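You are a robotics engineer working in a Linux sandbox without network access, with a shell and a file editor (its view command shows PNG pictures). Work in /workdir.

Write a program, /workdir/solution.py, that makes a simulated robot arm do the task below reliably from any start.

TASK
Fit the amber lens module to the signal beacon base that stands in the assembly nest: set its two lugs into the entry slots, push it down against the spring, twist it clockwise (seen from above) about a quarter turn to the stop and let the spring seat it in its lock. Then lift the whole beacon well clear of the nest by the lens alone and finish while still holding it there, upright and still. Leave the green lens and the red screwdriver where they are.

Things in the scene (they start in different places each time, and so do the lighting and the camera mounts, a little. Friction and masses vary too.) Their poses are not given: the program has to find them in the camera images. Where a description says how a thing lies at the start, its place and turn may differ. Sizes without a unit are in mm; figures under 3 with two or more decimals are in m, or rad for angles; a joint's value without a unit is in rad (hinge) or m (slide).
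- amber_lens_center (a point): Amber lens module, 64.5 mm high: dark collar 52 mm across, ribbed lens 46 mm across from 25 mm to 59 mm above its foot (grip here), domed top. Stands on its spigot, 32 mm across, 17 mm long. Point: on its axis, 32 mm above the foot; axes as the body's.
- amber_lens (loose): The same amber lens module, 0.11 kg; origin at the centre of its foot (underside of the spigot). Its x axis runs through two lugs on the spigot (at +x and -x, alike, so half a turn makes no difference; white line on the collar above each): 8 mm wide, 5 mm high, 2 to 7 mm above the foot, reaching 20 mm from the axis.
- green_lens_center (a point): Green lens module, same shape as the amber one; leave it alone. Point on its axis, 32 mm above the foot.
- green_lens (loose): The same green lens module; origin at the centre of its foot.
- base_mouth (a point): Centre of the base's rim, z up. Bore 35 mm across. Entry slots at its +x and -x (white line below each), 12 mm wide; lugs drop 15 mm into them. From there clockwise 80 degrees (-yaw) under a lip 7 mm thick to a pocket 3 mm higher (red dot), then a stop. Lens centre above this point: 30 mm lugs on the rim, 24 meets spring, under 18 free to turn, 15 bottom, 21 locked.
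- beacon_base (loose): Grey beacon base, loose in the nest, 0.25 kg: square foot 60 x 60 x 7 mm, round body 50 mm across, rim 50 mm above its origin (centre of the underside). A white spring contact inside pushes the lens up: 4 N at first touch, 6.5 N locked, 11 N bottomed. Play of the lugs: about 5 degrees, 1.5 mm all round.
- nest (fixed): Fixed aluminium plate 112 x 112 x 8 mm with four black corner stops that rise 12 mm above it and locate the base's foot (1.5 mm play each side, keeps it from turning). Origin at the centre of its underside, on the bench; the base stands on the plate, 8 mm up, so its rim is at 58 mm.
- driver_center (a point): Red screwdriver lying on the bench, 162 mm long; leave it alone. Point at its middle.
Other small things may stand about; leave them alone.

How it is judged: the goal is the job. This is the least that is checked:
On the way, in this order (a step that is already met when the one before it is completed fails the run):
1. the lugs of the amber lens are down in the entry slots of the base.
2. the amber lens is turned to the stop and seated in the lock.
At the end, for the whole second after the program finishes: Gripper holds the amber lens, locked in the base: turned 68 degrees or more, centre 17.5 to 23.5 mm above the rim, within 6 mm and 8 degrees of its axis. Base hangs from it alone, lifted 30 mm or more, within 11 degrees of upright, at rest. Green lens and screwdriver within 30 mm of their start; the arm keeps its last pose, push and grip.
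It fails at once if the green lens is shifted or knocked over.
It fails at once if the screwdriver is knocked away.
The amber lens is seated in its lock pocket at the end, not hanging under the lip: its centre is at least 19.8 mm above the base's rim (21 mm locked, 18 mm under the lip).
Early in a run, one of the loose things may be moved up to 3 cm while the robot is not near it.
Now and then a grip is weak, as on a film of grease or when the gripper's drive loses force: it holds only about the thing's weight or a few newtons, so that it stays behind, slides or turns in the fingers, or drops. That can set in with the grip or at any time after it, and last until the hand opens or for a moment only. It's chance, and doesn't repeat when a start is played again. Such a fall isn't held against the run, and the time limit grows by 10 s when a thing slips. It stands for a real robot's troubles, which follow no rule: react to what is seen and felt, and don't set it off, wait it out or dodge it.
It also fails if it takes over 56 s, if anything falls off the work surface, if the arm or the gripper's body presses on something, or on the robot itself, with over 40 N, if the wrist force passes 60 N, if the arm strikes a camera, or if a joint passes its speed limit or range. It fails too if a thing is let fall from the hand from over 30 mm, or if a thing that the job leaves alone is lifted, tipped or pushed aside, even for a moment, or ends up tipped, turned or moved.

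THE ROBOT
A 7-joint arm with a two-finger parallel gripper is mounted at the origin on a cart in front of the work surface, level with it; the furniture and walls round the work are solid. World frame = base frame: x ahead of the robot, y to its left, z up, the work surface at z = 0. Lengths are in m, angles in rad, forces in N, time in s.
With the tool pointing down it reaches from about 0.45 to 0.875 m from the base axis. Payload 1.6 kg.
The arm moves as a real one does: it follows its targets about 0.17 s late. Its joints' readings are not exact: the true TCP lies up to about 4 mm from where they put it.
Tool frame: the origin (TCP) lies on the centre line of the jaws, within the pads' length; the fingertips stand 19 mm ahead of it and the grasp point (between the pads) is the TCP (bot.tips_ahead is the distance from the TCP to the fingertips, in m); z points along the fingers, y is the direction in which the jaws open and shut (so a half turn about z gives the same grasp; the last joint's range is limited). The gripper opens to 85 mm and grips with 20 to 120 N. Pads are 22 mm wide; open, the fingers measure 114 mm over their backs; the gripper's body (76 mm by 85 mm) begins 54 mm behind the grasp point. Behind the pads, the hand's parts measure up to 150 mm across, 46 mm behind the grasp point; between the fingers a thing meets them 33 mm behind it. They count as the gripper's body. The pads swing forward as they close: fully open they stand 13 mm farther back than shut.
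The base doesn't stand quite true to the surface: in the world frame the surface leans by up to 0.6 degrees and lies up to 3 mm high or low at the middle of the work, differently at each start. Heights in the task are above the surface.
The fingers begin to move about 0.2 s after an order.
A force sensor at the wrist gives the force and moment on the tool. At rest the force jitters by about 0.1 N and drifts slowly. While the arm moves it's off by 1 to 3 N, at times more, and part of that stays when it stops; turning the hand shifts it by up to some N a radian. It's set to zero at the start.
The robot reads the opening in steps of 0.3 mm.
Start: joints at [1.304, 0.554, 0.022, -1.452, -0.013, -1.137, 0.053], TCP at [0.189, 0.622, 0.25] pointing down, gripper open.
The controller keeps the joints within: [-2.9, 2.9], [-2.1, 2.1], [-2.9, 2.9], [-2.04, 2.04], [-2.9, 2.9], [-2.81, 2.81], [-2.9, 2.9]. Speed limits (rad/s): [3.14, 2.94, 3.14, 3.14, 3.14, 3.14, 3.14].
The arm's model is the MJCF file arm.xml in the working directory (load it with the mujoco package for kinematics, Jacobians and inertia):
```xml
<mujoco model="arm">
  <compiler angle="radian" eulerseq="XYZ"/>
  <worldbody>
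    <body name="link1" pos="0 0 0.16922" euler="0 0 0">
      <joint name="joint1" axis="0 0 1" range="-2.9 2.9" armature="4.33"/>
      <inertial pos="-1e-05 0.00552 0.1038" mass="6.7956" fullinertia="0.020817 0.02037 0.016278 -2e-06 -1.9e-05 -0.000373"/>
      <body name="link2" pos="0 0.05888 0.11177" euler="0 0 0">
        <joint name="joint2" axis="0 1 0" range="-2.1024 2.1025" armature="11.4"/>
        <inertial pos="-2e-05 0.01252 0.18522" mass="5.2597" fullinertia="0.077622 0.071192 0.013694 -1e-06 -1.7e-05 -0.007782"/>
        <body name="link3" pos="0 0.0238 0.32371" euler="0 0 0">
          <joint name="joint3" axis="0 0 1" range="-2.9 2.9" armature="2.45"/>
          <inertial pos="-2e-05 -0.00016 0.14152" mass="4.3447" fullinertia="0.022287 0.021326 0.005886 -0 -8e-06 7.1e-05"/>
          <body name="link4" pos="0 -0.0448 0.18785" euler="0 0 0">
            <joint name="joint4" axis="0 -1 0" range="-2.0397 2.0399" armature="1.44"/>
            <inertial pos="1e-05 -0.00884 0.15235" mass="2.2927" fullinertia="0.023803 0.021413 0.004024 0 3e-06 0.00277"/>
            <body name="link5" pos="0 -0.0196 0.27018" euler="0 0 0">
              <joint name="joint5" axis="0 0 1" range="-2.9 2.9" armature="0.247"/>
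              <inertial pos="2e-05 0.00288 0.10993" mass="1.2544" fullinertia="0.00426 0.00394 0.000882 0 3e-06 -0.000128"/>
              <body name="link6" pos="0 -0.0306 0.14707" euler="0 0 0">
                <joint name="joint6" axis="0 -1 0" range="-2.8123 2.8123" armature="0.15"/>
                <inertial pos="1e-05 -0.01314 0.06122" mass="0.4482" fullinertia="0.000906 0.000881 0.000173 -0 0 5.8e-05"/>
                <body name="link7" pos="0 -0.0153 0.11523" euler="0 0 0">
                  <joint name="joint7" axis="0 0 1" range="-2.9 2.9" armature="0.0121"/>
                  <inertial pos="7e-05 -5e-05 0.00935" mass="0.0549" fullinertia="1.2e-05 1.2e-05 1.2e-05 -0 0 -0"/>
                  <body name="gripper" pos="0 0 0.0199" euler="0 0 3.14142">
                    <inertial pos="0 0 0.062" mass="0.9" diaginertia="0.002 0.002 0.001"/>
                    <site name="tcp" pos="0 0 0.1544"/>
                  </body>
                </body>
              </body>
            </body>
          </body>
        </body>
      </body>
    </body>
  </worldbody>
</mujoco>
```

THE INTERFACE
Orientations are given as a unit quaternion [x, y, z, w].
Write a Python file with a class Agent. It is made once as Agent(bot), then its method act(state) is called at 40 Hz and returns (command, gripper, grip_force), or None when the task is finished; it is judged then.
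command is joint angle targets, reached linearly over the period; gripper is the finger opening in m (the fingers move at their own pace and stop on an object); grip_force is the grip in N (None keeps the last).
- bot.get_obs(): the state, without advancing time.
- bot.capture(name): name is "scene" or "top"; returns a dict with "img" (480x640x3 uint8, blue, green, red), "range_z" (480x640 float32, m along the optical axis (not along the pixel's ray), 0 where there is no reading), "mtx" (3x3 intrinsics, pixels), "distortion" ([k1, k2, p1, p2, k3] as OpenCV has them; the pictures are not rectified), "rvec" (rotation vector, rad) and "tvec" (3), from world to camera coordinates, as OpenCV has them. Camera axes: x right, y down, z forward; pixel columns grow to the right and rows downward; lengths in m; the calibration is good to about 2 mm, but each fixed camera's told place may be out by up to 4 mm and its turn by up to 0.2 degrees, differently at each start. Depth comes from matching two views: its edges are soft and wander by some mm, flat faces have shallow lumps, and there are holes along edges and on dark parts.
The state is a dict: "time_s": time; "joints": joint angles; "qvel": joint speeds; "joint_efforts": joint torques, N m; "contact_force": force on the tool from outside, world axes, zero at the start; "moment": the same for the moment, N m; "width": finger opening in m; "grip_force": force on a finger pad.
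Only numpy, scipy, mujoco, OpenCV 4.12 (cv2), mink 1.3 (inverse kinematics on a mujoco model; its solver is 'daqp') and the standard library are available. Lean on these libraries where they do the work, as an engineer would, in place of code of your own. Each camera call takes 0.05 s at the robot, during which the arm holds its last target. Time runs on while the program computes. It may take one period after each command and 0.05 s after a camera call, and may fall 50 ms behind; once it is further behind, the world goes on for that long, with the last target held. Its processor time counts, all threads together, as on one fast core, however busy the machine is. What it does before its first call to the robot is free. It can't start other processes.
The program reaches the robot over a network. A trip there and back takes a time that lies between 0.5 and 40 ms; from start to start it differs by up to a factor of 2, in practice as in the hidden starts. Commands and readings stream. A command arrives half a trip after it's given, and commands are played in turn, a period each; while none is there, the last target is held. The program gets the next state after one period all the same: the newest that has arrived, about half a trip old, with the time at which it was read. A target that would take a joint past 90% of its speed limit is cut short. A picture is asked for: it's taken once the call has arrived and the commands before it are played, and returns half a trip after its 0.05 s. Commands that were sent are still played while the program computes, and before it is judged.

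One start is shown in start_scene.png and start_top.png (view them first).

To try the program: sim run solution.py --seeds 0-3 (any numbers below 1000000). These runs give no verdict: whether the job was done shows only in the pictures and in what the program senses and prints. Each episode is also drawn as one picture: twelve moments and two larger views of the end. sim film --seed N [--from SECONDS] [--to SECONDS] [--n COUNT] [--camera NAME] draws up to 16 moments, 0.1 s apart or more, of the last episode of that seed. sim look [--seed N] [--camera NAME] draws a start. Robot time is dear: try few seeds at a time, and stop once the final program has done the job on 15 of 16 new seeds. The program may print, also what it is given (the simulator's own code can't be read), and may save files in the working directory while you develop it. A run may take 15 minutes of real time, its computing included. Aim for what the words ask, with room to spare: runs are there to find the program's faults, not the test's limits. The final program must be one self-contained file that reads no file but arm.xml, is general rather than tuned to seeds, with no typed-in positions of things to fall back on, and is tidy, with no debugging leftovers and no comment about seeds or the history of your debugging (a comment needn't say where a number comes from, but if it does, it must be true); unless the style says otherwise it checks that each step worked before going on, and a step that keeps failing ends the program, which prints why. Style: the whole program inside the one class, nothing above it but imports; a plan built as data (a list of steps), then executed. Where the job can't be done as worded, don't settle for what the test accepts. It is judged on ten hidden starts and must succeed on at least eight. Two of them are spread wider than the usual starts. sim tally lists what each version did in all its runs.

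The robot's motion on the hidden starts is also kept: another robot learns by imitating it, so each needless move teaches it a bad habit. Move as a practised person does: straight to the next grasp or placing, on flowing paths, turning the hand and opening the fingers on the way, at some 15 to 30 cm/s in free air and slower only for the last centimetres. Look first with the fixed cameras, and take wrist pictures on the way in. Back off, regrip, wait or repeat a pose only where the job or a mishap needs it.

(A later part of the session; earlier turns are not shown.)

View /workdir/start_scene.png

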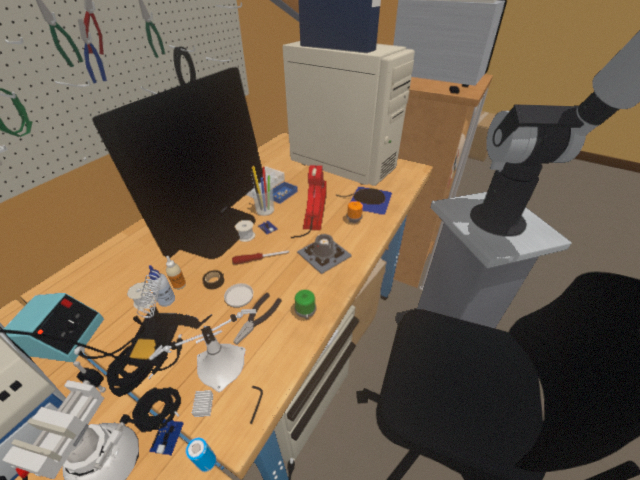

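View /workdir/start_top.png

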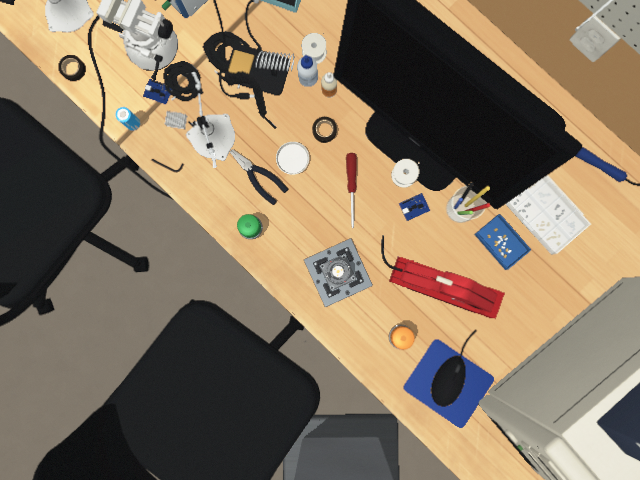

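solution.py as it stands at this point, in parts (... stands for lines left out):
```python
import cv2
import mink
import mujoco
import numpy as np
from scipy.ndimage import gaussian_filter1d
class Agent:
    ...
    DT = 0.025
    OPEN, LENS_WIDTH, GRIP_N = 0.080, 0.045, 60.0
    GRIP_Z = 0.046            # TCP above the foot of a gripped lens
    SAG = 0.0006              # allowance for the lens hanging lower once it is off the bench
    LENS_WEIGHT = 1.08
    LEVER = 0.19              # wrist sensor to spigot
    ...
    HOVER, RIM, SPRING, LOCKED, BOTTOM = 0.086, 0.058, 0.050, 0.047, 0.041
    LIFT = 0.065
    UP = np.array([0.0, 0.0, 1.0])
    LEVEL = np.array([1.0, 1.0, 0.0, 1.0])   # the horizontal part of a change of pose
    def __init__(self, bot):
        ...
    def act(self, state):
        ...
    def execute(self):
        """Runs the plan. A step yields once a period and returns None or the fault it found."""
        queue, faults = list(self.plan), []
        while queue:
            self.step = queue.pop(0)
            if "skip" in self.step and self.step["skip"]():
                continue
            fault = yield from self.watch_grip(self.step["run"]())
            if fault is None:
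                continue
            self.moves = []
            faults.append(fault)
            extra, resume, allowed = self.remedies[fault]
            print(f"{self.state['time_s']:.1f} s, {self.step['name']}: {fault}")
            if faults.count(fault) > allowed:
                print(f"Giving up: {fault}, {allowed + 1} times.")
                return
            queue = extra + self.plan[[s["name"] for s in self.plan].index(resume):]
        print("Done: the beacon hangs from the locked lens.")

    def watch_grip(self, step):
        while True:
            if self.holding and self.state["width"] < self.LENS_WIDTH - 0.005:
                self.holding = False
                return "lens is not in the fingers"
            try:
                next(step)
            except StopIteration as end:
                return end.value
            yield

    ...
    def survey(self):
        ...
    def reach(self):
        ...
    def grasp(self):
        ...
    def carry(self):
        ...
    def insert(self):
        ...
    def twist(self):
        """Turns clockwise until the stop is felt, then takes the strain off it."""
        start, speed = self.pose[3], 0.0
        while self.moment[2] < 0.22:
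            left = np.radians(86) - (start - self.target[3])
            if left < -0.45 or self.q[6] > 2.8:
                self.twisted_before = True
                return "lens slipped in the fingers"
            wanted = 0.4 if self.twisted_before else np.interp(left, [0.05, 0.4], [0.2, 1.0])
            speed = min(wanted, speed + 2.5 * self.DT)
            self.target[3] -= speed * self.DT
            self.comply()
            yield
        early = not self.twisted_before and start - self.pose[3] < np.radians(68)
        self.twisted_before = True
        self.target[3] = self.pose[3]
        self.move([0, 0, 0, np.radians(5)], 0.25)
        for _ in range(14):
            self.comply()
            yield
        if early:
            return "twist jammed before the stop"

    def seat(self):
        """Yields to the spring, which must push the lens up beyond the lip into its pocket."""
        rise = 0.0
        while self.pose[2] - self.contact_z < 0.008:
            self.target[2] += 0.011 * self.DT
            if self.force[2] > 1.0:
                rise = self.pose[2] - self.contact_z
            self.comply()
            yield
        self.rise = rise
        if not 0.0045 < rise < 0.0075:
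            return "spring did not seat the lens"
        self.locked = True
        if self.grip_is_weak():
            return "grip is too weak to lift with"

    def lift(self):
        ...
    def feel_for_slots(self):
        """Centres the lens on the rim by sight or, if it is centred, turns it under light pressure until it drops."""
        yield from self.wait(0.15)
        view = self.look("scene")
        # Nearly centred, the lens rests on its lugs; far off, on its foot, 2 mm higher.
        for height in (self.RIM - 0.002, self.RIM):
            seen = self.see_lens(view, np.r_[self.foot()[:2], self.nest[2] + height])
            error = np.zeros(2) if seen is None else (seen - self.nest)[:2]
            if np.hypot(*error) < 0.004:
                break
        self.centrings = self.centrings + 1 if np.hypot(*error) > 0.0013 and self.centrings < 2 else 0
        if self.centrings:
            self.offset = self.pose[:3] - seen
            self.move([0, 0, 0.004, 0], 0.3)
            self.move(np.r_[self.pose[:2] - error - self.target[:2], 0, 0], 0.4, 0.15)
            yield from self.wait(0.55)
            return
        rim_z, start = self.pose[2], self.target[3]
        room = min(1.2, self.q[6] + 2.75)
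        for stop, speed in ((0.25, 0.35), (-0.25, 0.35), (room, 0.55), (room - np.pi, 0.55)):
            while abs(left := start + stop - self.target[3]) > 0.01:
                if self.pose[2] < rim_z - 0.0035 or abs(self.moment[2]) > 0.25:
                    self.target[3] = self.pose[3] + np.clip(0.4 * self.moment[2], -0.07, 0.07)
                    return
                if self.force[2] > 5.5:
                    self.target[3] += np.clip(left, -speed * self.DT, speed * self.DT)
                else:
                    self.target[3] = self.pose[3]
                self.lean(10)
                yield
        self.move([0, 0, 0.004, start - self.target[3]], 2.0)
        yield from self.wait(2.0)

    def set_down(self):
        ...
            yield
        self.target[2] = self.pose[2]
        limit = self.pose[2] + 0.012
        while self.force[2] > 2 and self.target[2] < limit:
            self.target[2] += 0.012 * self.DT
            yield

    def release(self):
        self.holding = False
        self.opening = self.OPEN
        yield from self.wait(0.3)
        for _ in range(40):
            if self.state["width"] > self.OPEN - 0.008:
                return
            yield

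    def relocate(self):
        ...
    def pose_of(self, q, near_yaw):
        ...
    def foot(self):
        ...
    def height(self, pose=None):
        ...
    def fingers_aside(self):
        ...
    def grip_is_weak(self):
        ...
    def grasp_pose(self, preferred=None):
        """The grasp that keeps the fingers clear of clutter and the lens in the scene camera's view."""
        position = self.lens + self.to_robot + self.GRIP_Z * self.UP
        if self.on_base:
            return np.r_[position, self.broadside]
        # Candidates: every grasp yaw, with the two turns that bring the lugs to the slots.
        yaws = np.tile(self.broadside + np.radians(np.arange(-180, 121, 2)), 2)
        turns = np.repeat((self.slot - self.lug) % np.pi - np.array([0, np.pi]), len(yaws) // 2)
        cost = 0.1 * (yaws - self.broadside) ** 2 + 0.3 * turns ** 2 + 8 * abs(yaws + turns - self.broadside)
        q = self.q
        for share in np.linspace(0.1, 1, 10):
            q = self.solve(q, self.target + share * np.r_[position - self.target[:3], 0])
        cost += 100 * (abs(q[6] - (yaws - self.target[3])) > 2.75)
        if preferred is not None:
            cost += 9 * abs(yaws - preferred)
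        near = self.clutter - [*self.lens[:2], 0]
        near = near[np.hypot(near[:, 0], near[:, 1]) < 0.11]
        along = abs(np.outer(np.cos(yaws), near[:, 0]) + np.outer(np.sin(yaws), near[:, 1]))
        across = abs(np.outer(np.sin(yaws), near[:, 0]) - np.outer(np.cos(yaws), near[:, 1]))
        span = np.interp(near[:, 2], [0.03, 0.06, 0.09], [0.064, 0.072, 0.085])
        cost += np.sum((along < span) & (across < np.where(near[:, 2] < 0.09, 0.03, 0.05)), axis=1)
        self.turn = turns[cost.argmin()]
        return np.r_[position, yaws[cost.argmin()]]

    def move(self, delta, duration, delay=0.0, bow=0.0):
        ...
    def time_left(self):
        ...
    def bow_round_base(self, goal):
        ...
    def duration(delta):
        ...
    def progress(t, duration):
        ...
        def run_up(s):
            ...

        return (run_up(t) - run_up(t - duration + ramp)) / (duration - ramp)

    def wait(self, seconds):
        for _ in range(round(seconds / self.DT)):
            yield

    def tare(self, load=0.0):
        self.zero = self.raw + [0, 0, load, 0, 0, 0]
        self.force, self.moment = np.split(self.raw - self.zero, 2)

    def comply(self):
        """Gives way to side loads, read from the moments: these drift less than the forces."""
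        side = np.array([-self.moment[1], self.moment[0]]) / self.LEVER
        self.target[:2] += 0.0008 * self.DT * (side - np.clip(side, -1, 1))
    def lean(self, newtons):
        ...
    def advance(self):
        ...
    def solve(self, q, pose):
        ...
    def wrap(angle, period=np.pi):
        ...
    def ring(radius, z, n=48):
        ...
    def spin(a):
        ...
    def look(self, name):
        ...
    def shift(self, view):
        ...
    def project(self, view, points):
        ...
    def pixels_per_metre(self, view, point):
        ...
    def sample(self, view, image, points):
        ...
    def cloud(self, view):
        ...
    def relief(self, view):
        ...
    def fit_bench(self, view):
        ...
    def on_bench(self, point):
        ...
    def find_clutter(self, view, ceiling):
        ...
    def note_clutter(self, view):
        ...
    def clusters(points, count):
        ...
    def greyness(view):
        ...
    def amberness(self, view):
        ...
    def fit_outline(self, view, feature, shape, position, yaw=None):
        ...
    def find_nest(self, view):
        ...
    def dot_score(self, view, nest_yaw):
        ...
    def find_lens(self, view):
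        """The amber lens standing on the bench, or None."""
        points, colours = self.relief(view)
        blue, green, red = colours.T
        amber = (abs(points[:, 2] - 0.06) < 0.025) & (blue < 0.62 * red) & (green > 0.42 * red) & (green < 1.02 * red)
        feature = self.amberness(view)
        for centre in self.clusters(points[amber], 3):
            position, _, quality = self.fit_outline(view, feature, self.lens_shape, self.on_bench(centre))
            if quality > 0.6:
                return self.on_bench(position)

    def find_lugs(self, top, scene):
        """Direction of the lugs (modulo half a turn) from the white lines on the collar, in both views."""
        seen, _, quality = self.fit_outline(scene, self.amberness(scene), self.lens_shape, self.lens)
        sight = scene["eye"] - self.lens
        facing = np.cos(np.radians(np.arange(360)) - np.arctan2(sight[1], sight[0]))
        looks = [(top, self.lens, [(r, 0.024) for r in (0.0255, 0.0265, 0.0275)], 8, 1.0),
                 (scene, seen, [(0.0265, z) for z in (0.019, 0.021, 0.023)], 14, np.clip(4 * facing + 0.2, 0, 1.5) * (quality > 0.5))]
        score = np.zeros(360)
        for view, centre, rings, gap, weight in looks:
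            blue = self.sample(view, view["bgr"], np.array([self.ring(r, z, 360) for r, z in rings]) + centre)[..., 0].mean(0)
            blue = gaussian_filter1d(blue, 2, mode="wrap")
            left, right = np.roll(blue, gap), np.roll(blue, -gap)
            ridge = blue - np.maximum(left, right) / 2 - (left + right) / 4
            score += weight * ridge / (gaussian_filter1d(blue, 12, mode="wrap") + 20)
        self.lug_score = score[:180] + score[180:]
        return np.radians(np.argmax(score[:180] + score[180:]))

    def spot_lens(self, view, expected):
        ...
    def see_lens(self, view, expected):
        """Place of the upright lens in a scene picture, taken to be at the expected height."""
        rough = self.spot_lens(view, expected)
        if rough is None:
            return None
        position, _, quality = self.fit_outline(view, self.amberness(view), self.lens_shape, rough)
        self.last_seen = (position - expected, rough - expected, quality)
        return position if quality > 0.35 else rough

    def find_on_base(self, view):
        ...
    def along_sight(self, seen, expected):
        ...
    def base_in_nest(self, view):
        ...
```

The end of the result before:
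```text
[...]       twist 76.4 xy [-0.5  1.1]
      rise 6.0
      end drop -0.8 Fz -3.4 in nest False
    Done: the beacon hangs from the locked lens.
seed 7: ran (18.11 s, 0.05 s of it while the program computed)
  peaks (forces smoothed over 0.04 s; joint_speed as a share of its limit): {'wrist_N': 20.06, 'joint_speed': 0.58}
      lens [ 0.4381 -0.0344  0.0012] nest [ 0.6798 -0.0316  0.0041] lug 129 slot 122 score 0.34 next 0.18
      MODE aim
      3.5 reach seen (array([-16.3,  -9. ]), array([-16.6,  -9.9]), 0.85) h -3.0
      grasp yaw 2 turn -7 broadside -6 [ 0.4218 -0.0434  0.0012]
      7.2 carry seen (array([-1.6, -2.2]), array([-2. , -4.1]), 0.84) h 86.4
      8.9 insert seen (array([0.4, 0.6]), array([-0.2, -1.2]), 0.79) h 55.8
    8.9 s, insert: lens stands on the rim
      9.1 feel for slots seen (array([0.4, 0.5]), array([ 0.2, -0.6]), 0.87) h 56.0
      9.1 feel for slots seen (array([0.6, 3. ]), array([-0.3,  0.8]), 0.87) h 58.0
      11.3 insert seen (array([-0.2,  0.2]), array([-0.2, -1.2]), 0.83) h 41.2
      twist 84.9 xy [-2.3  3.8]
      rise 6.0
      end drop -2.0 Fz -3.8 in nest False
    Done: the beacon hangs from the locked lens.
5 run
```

```bash
cd /workdir; python3 - <<'E'
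exec(open('ed.py').read())
rep("        self.rise = rise\n","")
rep("        self.last_seen = (position - expected, rough - expected, quality)\n","")
rep("        self.lug_score = score[:180] + score[180:]\n","")
s=s.replace("self.step[","step[").replace("self.step =","step =").replace("in self.step ","in step ")
rep("self.clusters(points[amber], 3)","self.clusters(points[amber], 5)")
rep('''    def watch_grip(self, step):
''','''    def watch_grip(self, step):
        """Runs a step, breaking it off if the fingers lose the lens."""
''')
rep('''    def release(self):
''','''    def release(self):
        """Opens the fingers."""
''')
rep('''    def tare(self, load=0.0):
''','''    def tare(self, load=0.0):
        """Zeroes the wrist sensor for the empty hand, given the weight it holds now."""
''')
rep('''        """The grasp that keeps the fingers clear of clutter and the lens in the scene camera's view."""''','''        """The grasp that clears the clutter and leaves the jaws broadside to the scene camera at the base.

        Also notes the turn that the hand must then make on its way to the base.
        """''')
rep('''            self.target[3] = self.pose[3]
                self.lean''','''            self.target[3] = self.pose[3]
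                self.lean''') if False else None
save()
E
sed -n 1,420p solution.py
```

```text
import cv2
import mink
import mujoco
import numpy as np
from scipy.ndimage import gaussian_filter1d


class Agent:
    """Fits the amber lens to the beacon's bayonet base and lifts the beacon by the lens.

    Things are located in the top camera's frame (the "map"), to which the scene camera is
    registered at the nest. A lens is located by the centre of its foot. A hand pose is
    (x, y, z, yaw of the jaw axis) in the robot's frame, with the tool pointing down.
    """

    DT = 0.025
    OPEN, LENS_WIDTH, GRIP_N = 0.080, 0.045, 60.0
    GRIP_Z = 0.046            # TCP above the foot of a gripped lens
    SAG = 0.0006              # allowance for the lens hanging lower once it is off the bench
    LENS_WEIGHT = 1.08
    LEVER = 0.19              # wrist sensor to spigot
    # Heights of the lens's foot above the bench.
    HOVER, RIM, SPRING, LOCKED, BOTTOM = 0.086, 0.058, 0.050, 0.047, 0.041
    LIFT = 0.065
    UP = np.array([0.0, 0.0, 1.0])
    LEVEL = np.array([1.0, 1.0, 0.0, 1.0])   # the horizontal part of a change of pose

    def __init__(self, bot):
        self.plan = [
            dict(name="survey", run=self.survey),
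            dict(name="reach", run=self.reach),
            dict(name="grasp", run=self.grasp),
            dict(name="carry", run=self.carry, skip=lambda: self.on_base),
            dict(name="insert", run=self.insert, skip=lambda: self.locked),
            dict(name="twist", run=self.twist, skip=lambda: self.locked),
            dict(name="seat", run=self.seat, skip=lambda: self.locked),
            dict(name="lift", run=self.lift),
        ]
        release = dict(name="release", run=self.release)
        relocate = dict(name="relocate", run=self.relocate)
        set_down = dict(name="set down", run=self.set_down)
        feel = dict(name="feel for slots", run=self.feel_for_slots)
        # fault: (extra steps, step of the plan to resume at, times it may be remedied)
        self.remedies = {
            "nest or lens not seen": ([], "survey", 3),
            "lens not found standing upright": ([relocate], "reach", 1),
            "hand bumped on the way in": ([release, relocate], "reach", 2),
            "lens is not in the fingers": ([release, relocate], "reach", 4),
            "lens slipped in the fingers": ([set_down, release, relocate], "reach", 4),
            "grip is too weak to lift with": ([set_down, release, relocate], "reach", 3),
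            "lens stands on the rim": ([feel], "insert", 5),
            "lens stands on the rim, out of sight": ([set_down, release, relocate], "reach", 2),
            "twist jammed before the stop": ([], "insert", 3),
            "spring did not seat the lens": ([], "insert", 3),
            "base did not come up": ([], "insert", 2),
        }

        cv2.setNumThreads(1)
        self.bot = bot
        self.model = mujoco.MjModel.from_xml_path("arm.xml")
        self.data = mujoco.MjData(self.model)
        self.ik = mink.Configuration(self.model)
        self.tool_task = mink.FrameTask("tcp", "site", 1.0, 0.5)
        self.elbow_task = mink.PostureTask(self.model, [0, 0, 0.02, 0, 0, 0, 0])
        self.limits = [mink.ConfigurationLimit(self.model, min_distance_from_limits=0.02)]
        self.lens_shape = np.vstack([self.ring(0.023, 0.025), self.ring(0.023, 0.059)])
        self.plate_shape = np.array([[x, y, z] for x in (-0.056, 0.056) for y in (-0.056, 0.056) for z in (0, 0.008)])
        self.rays = {}
        self.scene_shift = np.zeros(3)
        self.moves = []
        self.opening = self.OPEN
        self.holding = self.on_base = self.locked = self.twisted_before = False
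        self.centrings = 0
        self.zero = np.zeros(6)
        self.state = bot.get_obs()
        self.raw = np.r_[self.state["contact_force"], self.state["moment"]]
        self.q = np.array(self.state["joints"], float)
        self.target = self.pose_of(self.q, 0.0)
        self.runner = self.execute()

    def act(self, state):
        self.state = state
        self.pose = self.pose_of(state["joints"], self.target[3])
        self.raw = 0.4 * self.raw + 0.6 * np.r_[state["contact_force"], state["moment"]]
        self.force, self.moment = np.split(self.raw - self.zero, 2)
        if next(self.runner, "finished") == "finished":
            return None
        self.advance()
        return self.q.copy(), self.opening, self.GRIP_N

    def execute(self):
        """Runs the plan. A step yields once a period and returns None or the fault it found."""
        queue, faults = list(self.plan), []
        while queue:
            step = queue.pop(0)
            if "skip" in step and step["skip"]():
                continue
            fault = yield from self.watch_grip(step["run"]())
            if fault is None:
                continue
            self.moves = []
            faults.append(fault)
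            extra, resume, allowed = self.remedies[fault]
            print(f"{self.state['time_s']:.1f} s, {step['name']}: {fault}")
            if faults.count(fault) > allowed:
                print(f"Giving up: {fault}, {allowed + 1} times.")
                return
            queue = extra + self.plan[[s["name"] for s in self.plan].index(resume):]
        print("Done: the beacon hangs from the locked lens.")

    def watch_grip(self, step):
        """Runs a step, breaking it off if the fingers lose the lens."""
        while True:
            if self.holding and self.state["width"] < self.LENS_WIDTH - 0.005:
                self.holding = False
                return "lens is not in the fingers"
            try:
                next(step)
            except StopIteration as end:
                return end.value
            yield

    # ---------------------------------------------------------------- steps

    def survey(self):
        """Finds the bench, the nest with its slots and the lens with its lugs."""
        self.scene_shift = np.zeros(3)
        top, scene = self.look("top"), self.look("scene")
        yield
        self.bench = self.fit_bench(top)
        self.nest, nest_yaw = self.find_nest(top)
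        self.lens = None if self.nest is None else self.find_lens(top)
        if self.lens is None:
            return "nest or lens not seen"
        seen = np.r_[self.nest[:2], self.fit_bench(scene) @ [*self.nest[:2], 1]]
        for _ in range(2):
            seen, _, quality = self.fit_outline(scene, self.greyness(scene), self.plate_shape, seen, nest_yaw)
        if quality < 0.4:
            return "nest or lens not seen"
        self.scene_shift = seen - self.nest
        # The mean of both cameras is the best guess at where the robot will find things.
        self.to_robot = self.scene_shift / 2 - 0.1 * (seen[2] + self.nest[2]) * self.UP
        self.slot = nest_yaw + np.pi / 2 * np.argmax(self.dot_score(top, nest_yaw) + self.dot_score(scene, nest_yaw))
        self.lug = self.find_lugs(top, scene)
        self.clutter = self.find_clutter(top, 0.18)
        sight = scene["eye"] - self.nest
        self.broadside = np.arctan2(sight[1], sight[0]) - np.pi / 2

    def reach(self):
        """Swings the open hand over the lens and down around it, following the lens if it is moved."""
        goal = self.grasp_pose()
        delta = goal - self.target
        looks = []
        if np.hypot(*delta[:2]) < 0.012:
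            self.move(delta, self.duration(delta))
        else:
            rise = goal[2] + 0.08 - self.target[2]
            delay = 0.45 if rise > 0.02 else 0.0
            across = self.duration(delta * self.LEVEL)
            self.move(delta * self.LEVEL, across, delay, self.bow_round_base(goal))
            self.move([0, 0, rise, 0], 0.8 if delay else across)
            self.move([0, 0, -0.08, 0], 1.2, max(delay + across - 0.55, delay + 0.3))
            looks = ["top", "scene"] if np.hypot(*delta[:2]) > 0.25 else ["scene"]
        self.tare()
        while self.time_left() > 0.05:
            left = goal - self.target
            if looks[:1] == ["top"] and np.hypot(*left[:2]) < 0.11:
                view = self.look(looks.pop(0))
                if (seen := self.find_lens(view)) is not None:
                    self.lens = seen
                    self.note_clutter(view)
                goal, old = self.grasp_pose(goal[3]), goal
                self.move(goal - old, 0.8)
            elif looks == ["scene"] and left[2] > -0.055:
                seen = self.see_lens(self.look(looks.pop(0)), self.lens)
                if seen is not None and np.linalg.norm(seen - self.lens) > 0.007:
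                    self.lens, self.moves = seen, []
                    goal = self.grasp_pose(goal[3])
                    delta = goal - self.target
                    self.move(delta * self.LEVEL, self.duration(delta * self.LEVEL))
                    self.move([0, 0, delta[2], 0], 0.9, self.time_left() - 0.25)
            if np.linalg.norm(self.force) > 14:
                self.target = self.pose + [0, 0, 0.003, 0]
                return "hand bumped on the way in"
            yield

    def grasp(self):
        """Closes the fingers, which must stop at the lens's width."""
        self.opening = 0.0
        yield from self.wait(0.25)
        self.tare()
        widths = [1.0] * 3
        for _ in range(50):
            widths.append(self.state["width"])
            if widths[-1] < 0.06 and widths[-4] - widths[-1] < 0.0005:
                break
            if self.on_base:
                self.comply()
            yield
        if abs(self.state["width"] - self.LENS_WIDTH) > 0.004:
            return "lens is not in the fingers"
        self.holding = True
        self.offset = self.pose[:3] - self.lens + self.SAG * self.UP
        self.doubt = 0.0

    def carry(self):
        """Carries the lens in an arc to above the base, turning its lugs to the slots."""
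        goal = np.r_[self.nest + self.HOVER * self.UP + self.offset, self.target[3] + self.turn]
        delta = goal - self.target
        path = np.linspace(self.lens[:2], self.nest[:2], 12)
        gaps = np.linalg.norm(self.clutter[:, None, :2] - path, axis=2)
        in_the_way = self.clutter[(gaps.min(1) < 0.045) & (gaps[:, -1] > 0.04), 2]
        extra = max(0.0, in_the_way.max(initial=0.0) + 0.035 - self.HOVER)
        across, delay = self.duration(delta * self.LEVEL), 0.6 if extra else 0.3
        self.move([0, 0, delta[2] + extra, 0], 0.95)
        self.move(delta * self.LEVEL, across, delay)
        self.move([0, 0, -extra, 0], 0.5, delay + across - 0.5)
        faltered = False
        for _ in self.wait(self.time_left() + 0.15):
            faltered |= self.grip_is_weak()
            yield
        self.tare(self.LENS_WEIGHT)

        expected = self.foot()
        seen = self.see_lens(self.look("scene"), expected)
        if seen is None:
            return "lens is not in the fingers"
        self.on_base = True
        if not self.fingers_aside():
            return
        # One view can't tell lower from nearer. The lens has slid down if the grip faltered, or if
        # it has shifted farther than the hand's turn can have carried an off-centre grasp.
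        lowered = self.along_sight(seen, expected)
        drop = max(0.0, expected[2] - lowered[2])
        slid = drop > (0.002 if faltered else 0.005 + 0.01 * abs(np.sin(self.turn / 2)))
        self.offset = self.pose[:3] - (lowered if slid else seen)
        self.doubt = 0.0 if slid else drop
        jaw = self.spin(self.pose[3])[:, 0]
        self.to_robot += jaw * (jaw @ (self.offset - self.to_robot))
        self.move(np.r_[(self.nest + self.offset - self.target[:3])[:2], 0, 0], 0.4)

    def insert(self):
        """Lowers the lugs into the slots and presses the lens against the spring to the bottom."""
        # Slow where the lens may meet the rim, and again at the bottom.
        heights = [0.039, 0.044, 0.052, 0.056, 0.061 + self.doubt / 2, 0.074 + self.doubt / 2]
        speeds = [0.006, 0.02, 0.02, 0.014, 0.014, 0.07]
        speed, stalled = 0.0, 0.0
        while stalled < 0.4 and (self.force[2] < 15 or self.height() > self.SPRING):
            if self.height() < self.BOTTOM - 0.005:
                return "lens slipped in the fingers"
            wanted = np.interp(self.height(self.target), heights, speeds)
            speed = min(wanted, speed + 0.25 * self.DT)
            self.target[2] -= speed * self.DT
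            if self.force[2] > 8 and self.height() > self.SPRING:
                # Touching the rim: a bounded push lets the lens slide in if it is only just off.
                self.target[2] = max(self.target[2], self.pose[2] - 0.0015)
                stalled += self.DT
            self.comply()
            yield
        self.target[2] = self.pose[2] + 0.0005
        self.contact_z = self.pose[2]
        if not self.fingers_aside():
            return "lens stands on the rim, out of sight" if self.height() > self.SPRING else None
        seen = self.see_lens(self.look("scene"), self.foot())
        if seen is not None and abs(self.along_sight(seen, self.foot()) - self.foot())[2] > 0.0035:
            return "lens slipped in the fingers"
        if self.height() > self.SPRING:
            return "lens stands on the rim"

    def twist(self):
        """Turns clockwise until the stop is felt, then takes the strain off it."""
        start, speed = self.pose[3], 0.0
        while self.moment[2] < 0.22:
            left = np.radians(86) - (start - self.target[3])
            if left < -0.45 or self.q[6] > 2.8:
                self.twisted_before = True
                return "lens slipped in the fingers"
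            wanted = 0.4 if self.twisted_before else np.interp(left, [0.05, 0.4], [0.2, 1.0])
            speed = min(wanted, speed + 2.5 * self.DT)
            self.target[3] -= speed * self.DT
            self.comply()
            yield
        early = not self.twisted_before and start - self.pose[3] < np.radians(68)
        self.twisted_before = True
        self.target[3] = self.pose[3]
        self.move([0, 0, 0, np.radians(5)], 0.25)
        for _ in range(14):
            self.comply()
            yield
        if early:
            return "twist jammed before the stop"

    def seat(self):
        """Yields to the spring, which must push the lens up beyond the lip into its pocket."""
        rise = 0.0
        while self.pose[2] - self.contact_z < 0.008:
            self.target[2] += 0.011 * self.DT
            if self.force[2] > 1.0:
                rise = self.pose[2] - self.contact_z
            self.comply()
            yield
        if not 0.0045 < rise < 0.0075:
            return "spring did not seat the lens"
        self.locked = True
        if self.grip_is_weak():
            return "grip is too weak to lift with"

    def lift(self):
        """Lifts the beacon and checks that it hangs where it should."""
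        self.move([0, 0, self.LIFT, 0], 1.1)
        yield from self.wait(1.1 + 0.3)
        view = self.look("scene")
        expected = self.foot()
        seen = self.spot_lens(view, expected)
        if seen is None or expected[2] - self.along_sight(seen, expected)[2] > 0.01:
            return "lens slipped in the fingers"
        if self.grip_is_weak():
            return "grip is too weak to lift with"
        if self.force[2] > -2.3 and self.base_in_nest(view):
            self.locked = False
            return "base did not come up"

    # ---------------------------------------------------------------- remedies

    def feel_for_slots(self):
        """Centres the lens on the rim by sight or, if it is centred, turns it under light pressure until it drops."""
        yield from self.wait(0.15)
        view = self.look("scene")
        # Nearly centred, the lens rests on its lugs; far off, on its foot, 2 mm higher.
        for height in (self.RIM - 0.002, self.RIM):
            seen = self.see_lens(view, np.r_[self.foot()[:2], self.nest[2] + height])
            error = np.zeros(2) if seen is None else (seen - self.nest)[:2]
            if np.hypot(*error) < 0.004:
                break
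        self.centrings = self.centrings + 1 if np.hypot(*error) > 0.0013 and self.centrings < 2 else 0
        if self.centrings:
            self.offset = self.pose[:3] - seen
            self.move([0, 0, 0.004, 0], 0.3)
            self.move(np.r_[self.pose[:2] - error - self.target[:2], 0, 0], 0.4, 0.15)
            yield from self.wait(0.55)
            return
        rim_z, start = self.pose[2], self.target[3]
        room = min(1.2, self.q[6] + 2.75)
        for stop, speed in ((0.25, 0.35), (-0.25, 0.35), (room, 0.55), (room - np.pi, 0.55)):
            while abs(left := start + stop - self.target[3]) > 0.01:
                if self.pose[2] < rim_z - 0.0035 or abs(self.moment[2]) > 0.25:
                    self.target[3] = self.pose[3] + np.clip(0.4 * self.moment[2], -0.07, 0.07)
                    return
                if self.force[2] > 5.5:
                    self.target[3] += np.clip(left, -speed * self.DT, speed * self.DT)
                else:
                    self.target[3] = self.pose[3]
                self.lean(10)
                yield
        self.move([0, 0, 0.004, start - self.target[3]], 2.0)
        yield from self.wait(2.0)

    def set_down(self):
        """Brings the lens to rest on the base with the spring unloaded, so the hand can open."""
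        while self.locked and self.force[2] < 3 and self.height() > self.LOCKED - 0.002:
            self.target[2] -= np.interp(self.height(self.target), [0.05, 0.09], [0.015, 0.06]) * self.DT
            self.comply()
            yield
        self.target[2] = self.pose[2]
        limit = self.pose[2] + 0.012
        while self.force[2] > 2 and self.target[2] < limit:
            self.target[2] += 0.012 * self.DT
            yield

    def release(self):
        """Opens the fingers."""
        self.holding = False
        self.opening = self.OPEN
        yield from self.wait(0.3)
        for _ in range(40):
            if self.state["width"] > self.OPEN - 0.008:
                return
            yield

    def relocate(self):
        """Finds the lens after a mishap: on the base, where it stood, or elsewhere on the bench."""
        if np.hypot(*(self.target[:3] - self.nest)[:2]) < 0.02:
            back = [0, 0, 0, self.broadside - self.target[3]]
            self.move(back, self.duration(back))
            yield from self.wait(self.time_left())
        view = self.look("scene")
        if self.find_on_base(view):
            return
        seen = None if self.on_base else self.see_lens(view, self.lens)
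        if seen is not None and np.linalg.norm(seen - self.lens) < 0.006:
            return
        # Move out of the way of both cameras.
        bearing = np.arctan2(self.target[1], self.target[0]) + 0.4
        delta = np.r_[0.52 * np.cos(bearing), 0.52 * np.sin(bearing), 0.2, self.broadside] - self.target
        self.move([0, 0, delta[2], 0], 1.0)
        self.move(delta * self.LEVEL, self.duration(delta), 0.5)
        yield from self.wait(self.time_left())
        top, scene = self.look("top"), self.look("scene")
        if (lens := self.find_lens(top)) is not None:
            self.lens, self.on_base, self.locked, self.twisted_before = lens, False, False, False
            self.lug = self.find_lugs(top, scene)
            self.note_clutter(top)
        elif not self.find_on_base(scene):
            return "lens not found standing upright"

    # ---------------------------------------------------------------- motion and touch

    def pose_of(self, q, near_yaw):
        self.data.qpos[:] = q
        mujoco.mj_kinematics(self.model, self.data)
        R = self.data.site_xmat[0].reshape(3, 3)
        return np.r_[self.data.site_xpos[0], near_yaw + self.wrap(np.arctan2(R[1, 1], R[0, 1]) - near_yaw, 2 * np.pi)]

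    def foot(self):
        return self.pose[:3] - self.offset

    def height(self, pose=None):
        """Height of the held lens's foot above the bench at the nest."""
        return (self.pose if pose is None else pose)[2] - self.offset[2] - self.nest[2]
```

```bash
cd /workdir; python3 - <<'E'
exec(open('ed.py').read())
rep('''        self.holding = True
''','''        if self.grip_is_weak():
            return "grip did not take hold"
        self.holding = True
''')
rep('''            "lens is not in the fingers": (''','''            "grip did not take hold": ([release], "grasp", 3),
            "lens is not in the fingers": (''')
rep("# The mean of both cameras is the best guess at where the robot will find things.","# Best guess at where the robot will find things: both cameras' mean, drawn a little towards z = 0.")
rep("which must stop at the lens's width.","which must stop at the lens's width and press on it.")
save()
E
sim run solution.py --seeds 100-107 | grep -v printed
```

```text
seed 100: ran (15.07 s, 0.05 s of it while the program computed)
  peaks (forces smoothed over 0.04 s; joint_speed as a share of its limit): {'wrist_N': 20.55, 'joint_speed': 0.3}
    Done: the beacon hangs from the locked lens.
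seed 101: ran (15.96 s, 0.08 s of it while the program computed)
  peaks (forces smoothed over 0.04 s; joint_speed as a share of its limit): {'wrist_N': 18.85, 'joint_speed': 0.38}
    Done: the beacon hangs from the locked lens.
seed 102: ran (15.77 s, 0.07 s of it while the program computed)
  peaks (forces smoothed over 0.04 s; joint_speed as a share of its limit): {'wrist_N': 19.68, 'joint_speed': 0.41}
    Done: the beacon hangs from the locked lens.
seed 103: ran (16.07 s, 0.1 s of it while the program computed)
  peaks (forces smoothed over 0.04 s; joint_speed as a share of its limit): {'wrist_N': 21.13, 'joint_speed': 0.56}
    Done: the beacon hangs from the locked lens.
seed 104: ran (15.3 s)
  peaks (forces smoothed over 0.04 s; joint_speed as a share of its limit): {'wrist_N': 21.68, 'joint_speed': 0.48}
    Done: the beacon hangs from the locked lens.
seed 105: ran (16.72 s, 0.09 s of it while the program computed)
  peaks (forces smoothed over 0.04 s; joint_speed as a share of its limit): {'wrist_N': 22.89, 'joint_speed': 0.3}
    Done: the beacon hangs from the locked lens.
seed 106: ran (15.5 s)
  peaks (forces smoothed over 0.04 s; joint_speed as a share of its limit): {'wrist_N': 19.16, 'joint_speed': 0.3}
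    Done: the beacon hangs from the locked lens.
seed 107: ran (16.85 s, 0.12 s of it while the program computed)
  peaks (forces smoothed over 0.04 s; joint_speed as a share of its limit): {'wrist_N': 23.63, 'joint_speed': 0.3}
    8.0 s, insert: lens stands on the rim
    Done: the beacon hangs from the locked lens.
seed 100 drawn, picture: /workdir/pics/film_57_100.png
seed 101 drawn, picture: /workdir/pics/film_57_101.png
seed 102 drawn, picture: /workdir/pics/film_57_102.png
seed 103 drawn, picture: /workdir/pics/film_57_103.png
seed 104 drawn, picture: /workdir/pics/film_57_104.png
seed 105 drawn, picture: /workdir/pics/film_57_105.png
seed 106 drawn, picture: /workdir/pics/film_57_106.png
seed 107 drawn, picture: /workdir/pics/film_57_107.png
8 run
```

```bash
cd /workdir; sim run solution.py --seeds 108-115 | grep -v -e printed -e drawn
python3 - <<'E'
import cv2,glob,numpy as np
o=[];t=[]
for s in range(100,116):
    im=cv2.imread(sorted(glob.glob(f'pics/film_*_{s}.png'))[-1])
    c=cv2.resize(im[800:1000,800:1000],(420,420),interpolation=cv2.INTER_CUBIC);cv2.putText(c,str(s),(5,25),0,.8,(255,255,255),2);o.append(c)
cv2.imwrite('a.png',np.vstack([np.hstack(o[i:i+4]) for i in range(0,16,4)]))
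E
```

View /workdir/a.png

```text
seed 108: ran (15.75 s, 0.05 s of it while the program computed)
  peaks (forces smoothed over 0.04 s; joint_speed as a share of its limit): {'wrist_N': 19.85, 'joint_speed': 0.3}
    Done: the beacon hangs from the locked lens.
seed 109: ran (15.84 s, 0.06 s of it while the program computed)
  peaks (forces smoothed over 0.04 s; joint_speed as a share of its limit): {'wrist_N': 20.29, 'joint_speed': 0.48}
    Done: the beacon hangs from the locked lens.
seed 110: ran (15.77 s, 0.05 s of it while the program computed)
  peaks (forces smoothed over 0.04 s; joint_speed as a share of its limit): {'wrist_N': 19.44, 'joint_speed': 0.3}
    Done: the beacon hangs from the locked lens.
seed 111: ran (18.34 s, 0.05 s of it while the program computed)
  peaks (forces smoothed over 0.04 s; joint_speed as a share of its limit): {'wrist_N': 23.09, 'joint_speed': 0.3}
    8.1 s, insert: lens stands on the rim
    Done: the beacon hangs from the locked lens.
seed 112: ran (16.22 s, 0.05 s of it while the program computed)
  peaks (forces smoothed over 0.04 s; joint_speed as a share of its limit): {'wrist_N': 22.18, 'joint_speed': 0.31}
    Done: the beacon hangs from the locked lens.
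seed 113: ran (24.71 s, 0.07 s of it while the program computed)
  peaks (forces smoothed over 0.04 s; joint_speed as a share of its limit): {'wrist_N': 20.7, 'joint_speed': 0.34}
    8.3 s, insert: lens stands on the rim
    Done: the beacon hangs from the locked lens.
seed 114: ran (15.7 s)
  peaks (forces smoothed over 0.04 s; joint_speed as a share of its limit): {'wrist_N': 23.37, 'joint_speed': 0.36}
    Done: the beacon hangs from the locked lens.
seed 115: ran (15.62 s, 0.05 s of it while the program computed)
  peaks (forces smoothed over 0.04 s; joint_speed as a share of its limit): {'wrist_N': 22.05, 'joint_speed': 0.3}
    Done: the beacon hangs from the locked lens.
8 run
```

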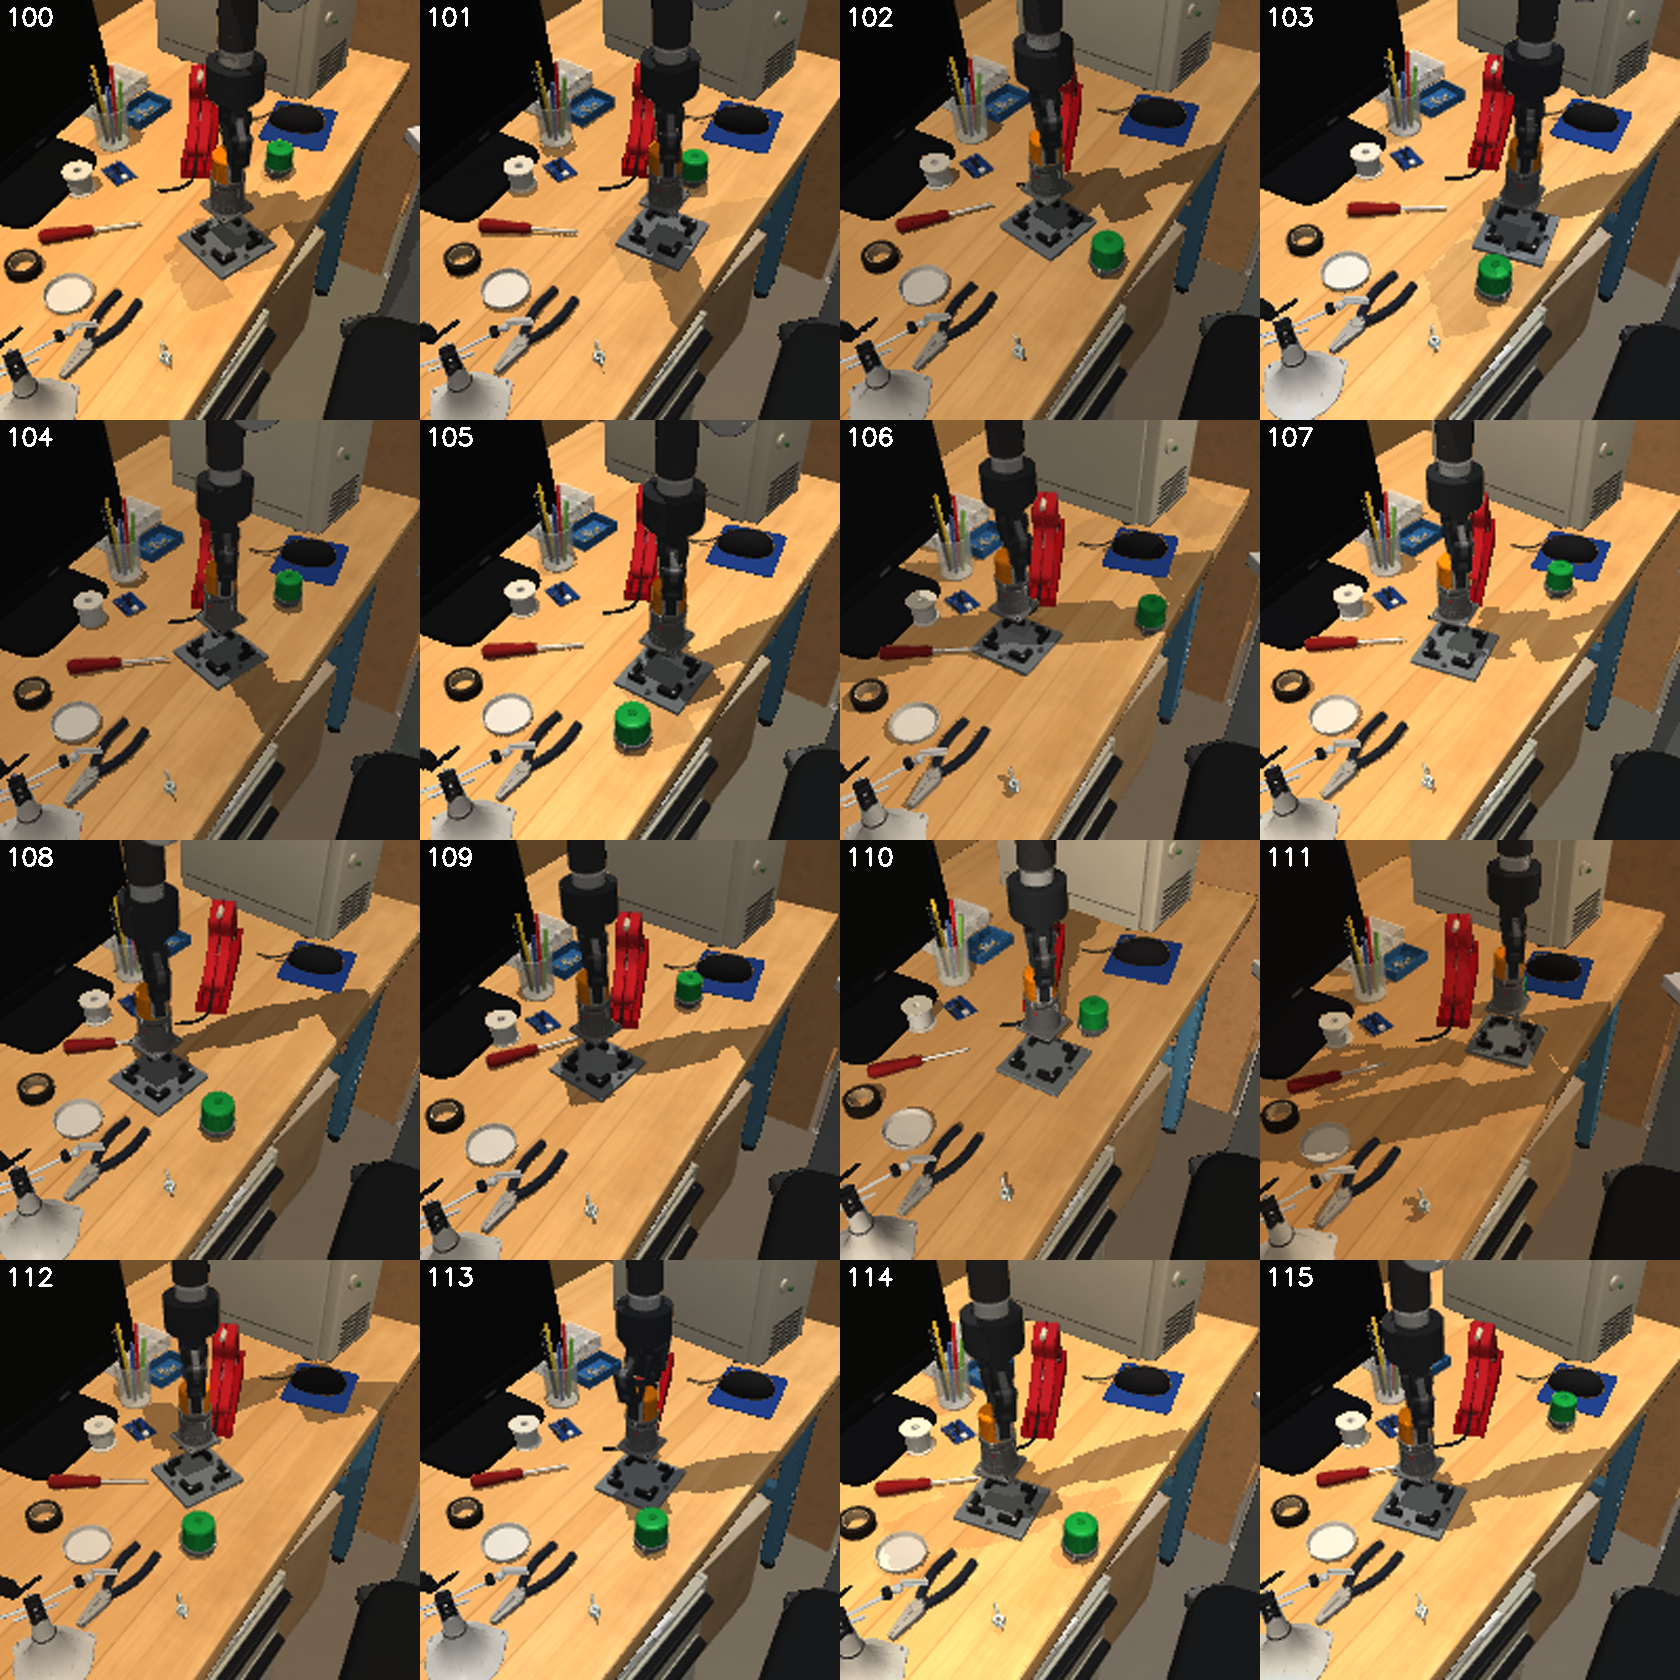

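```bash
cd /workdir; sim tally solution.py | tail -25; grep -n -i -e seed -e debug solution.py; python3 - <<'E'
import cv2,glob,numpy as np
cv2.imwrite('a.png',np.hstack([cv2.imread(sorted(glob.glob(f'pics/film_*_{s}.png'))[-1]) for s in (111,113)]))
E
```

View /workdir/a.png

```text
version 1, grab.py: 8 runs, on seeds 0-7; peak wrist force 0 N, highest fall 0 mm, largest shift of a thing to be left alone 0 mm
version 2, dbg.py: 2 runs, on seeds 0-1; peak wrist force 23 N, highest fall 0 mm, largest shift of a thing to be left alone 0 mm
version 3, dbg.py: 6 runs, on seeds 2-7; peak wrist force 43 N, highest fall 0 mm, largest shift of a thing to be left alone 0 mm
version 4, dbg.py: 8 runs, on seeds 8-15; peak wrist force 37 N, highest fall 0 mm, largest shift of a thing to be left alone 0 mm
version 5, dbg.py: 12 runs, on seeds 16-27; peak wrist force 28 N, highest fall 0 mm, largest shift of a thing to be left alone 0 mm
version 6, dbg.py: 8 runs, on seeds 0-7; peak wrist force 27 N, highest fall 26 mm, largest shift of a thing to be left alone 0 mm
version 7, dbg.py: 5 runs, on seeds 0,4-7; peak wrist force 22 N, highest fall 26 mm, largest shift of a thing to be left alone 0 mm
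version 8, solution.py as it stands: 16 runs, on seeds 100-115; peak wrist force 24 N, highest fall 0 mm, largest shift of a thing to be left alone 0 mm
```

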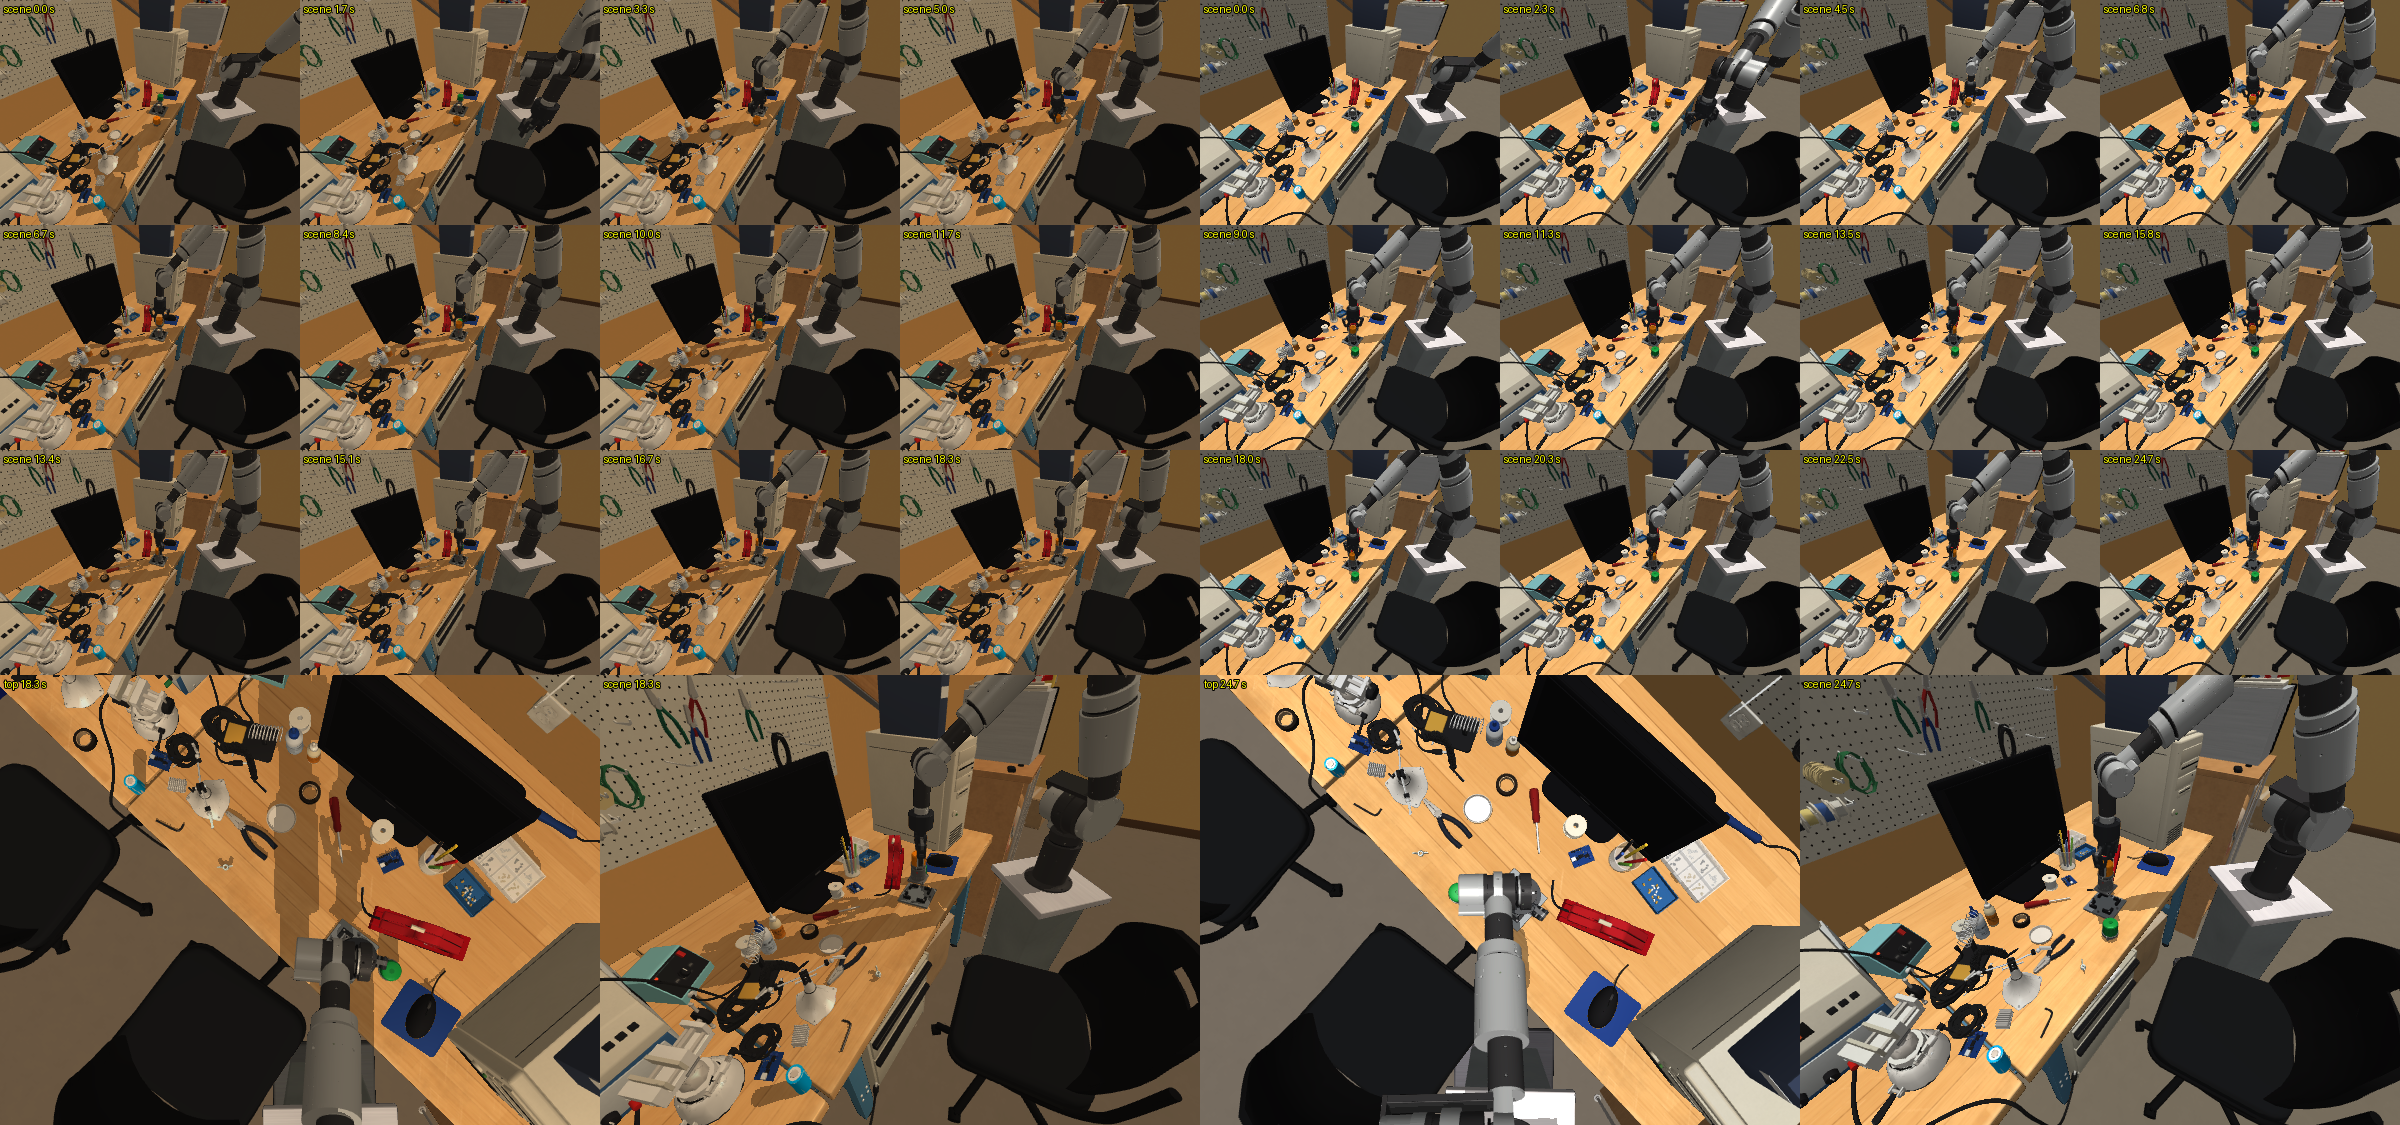

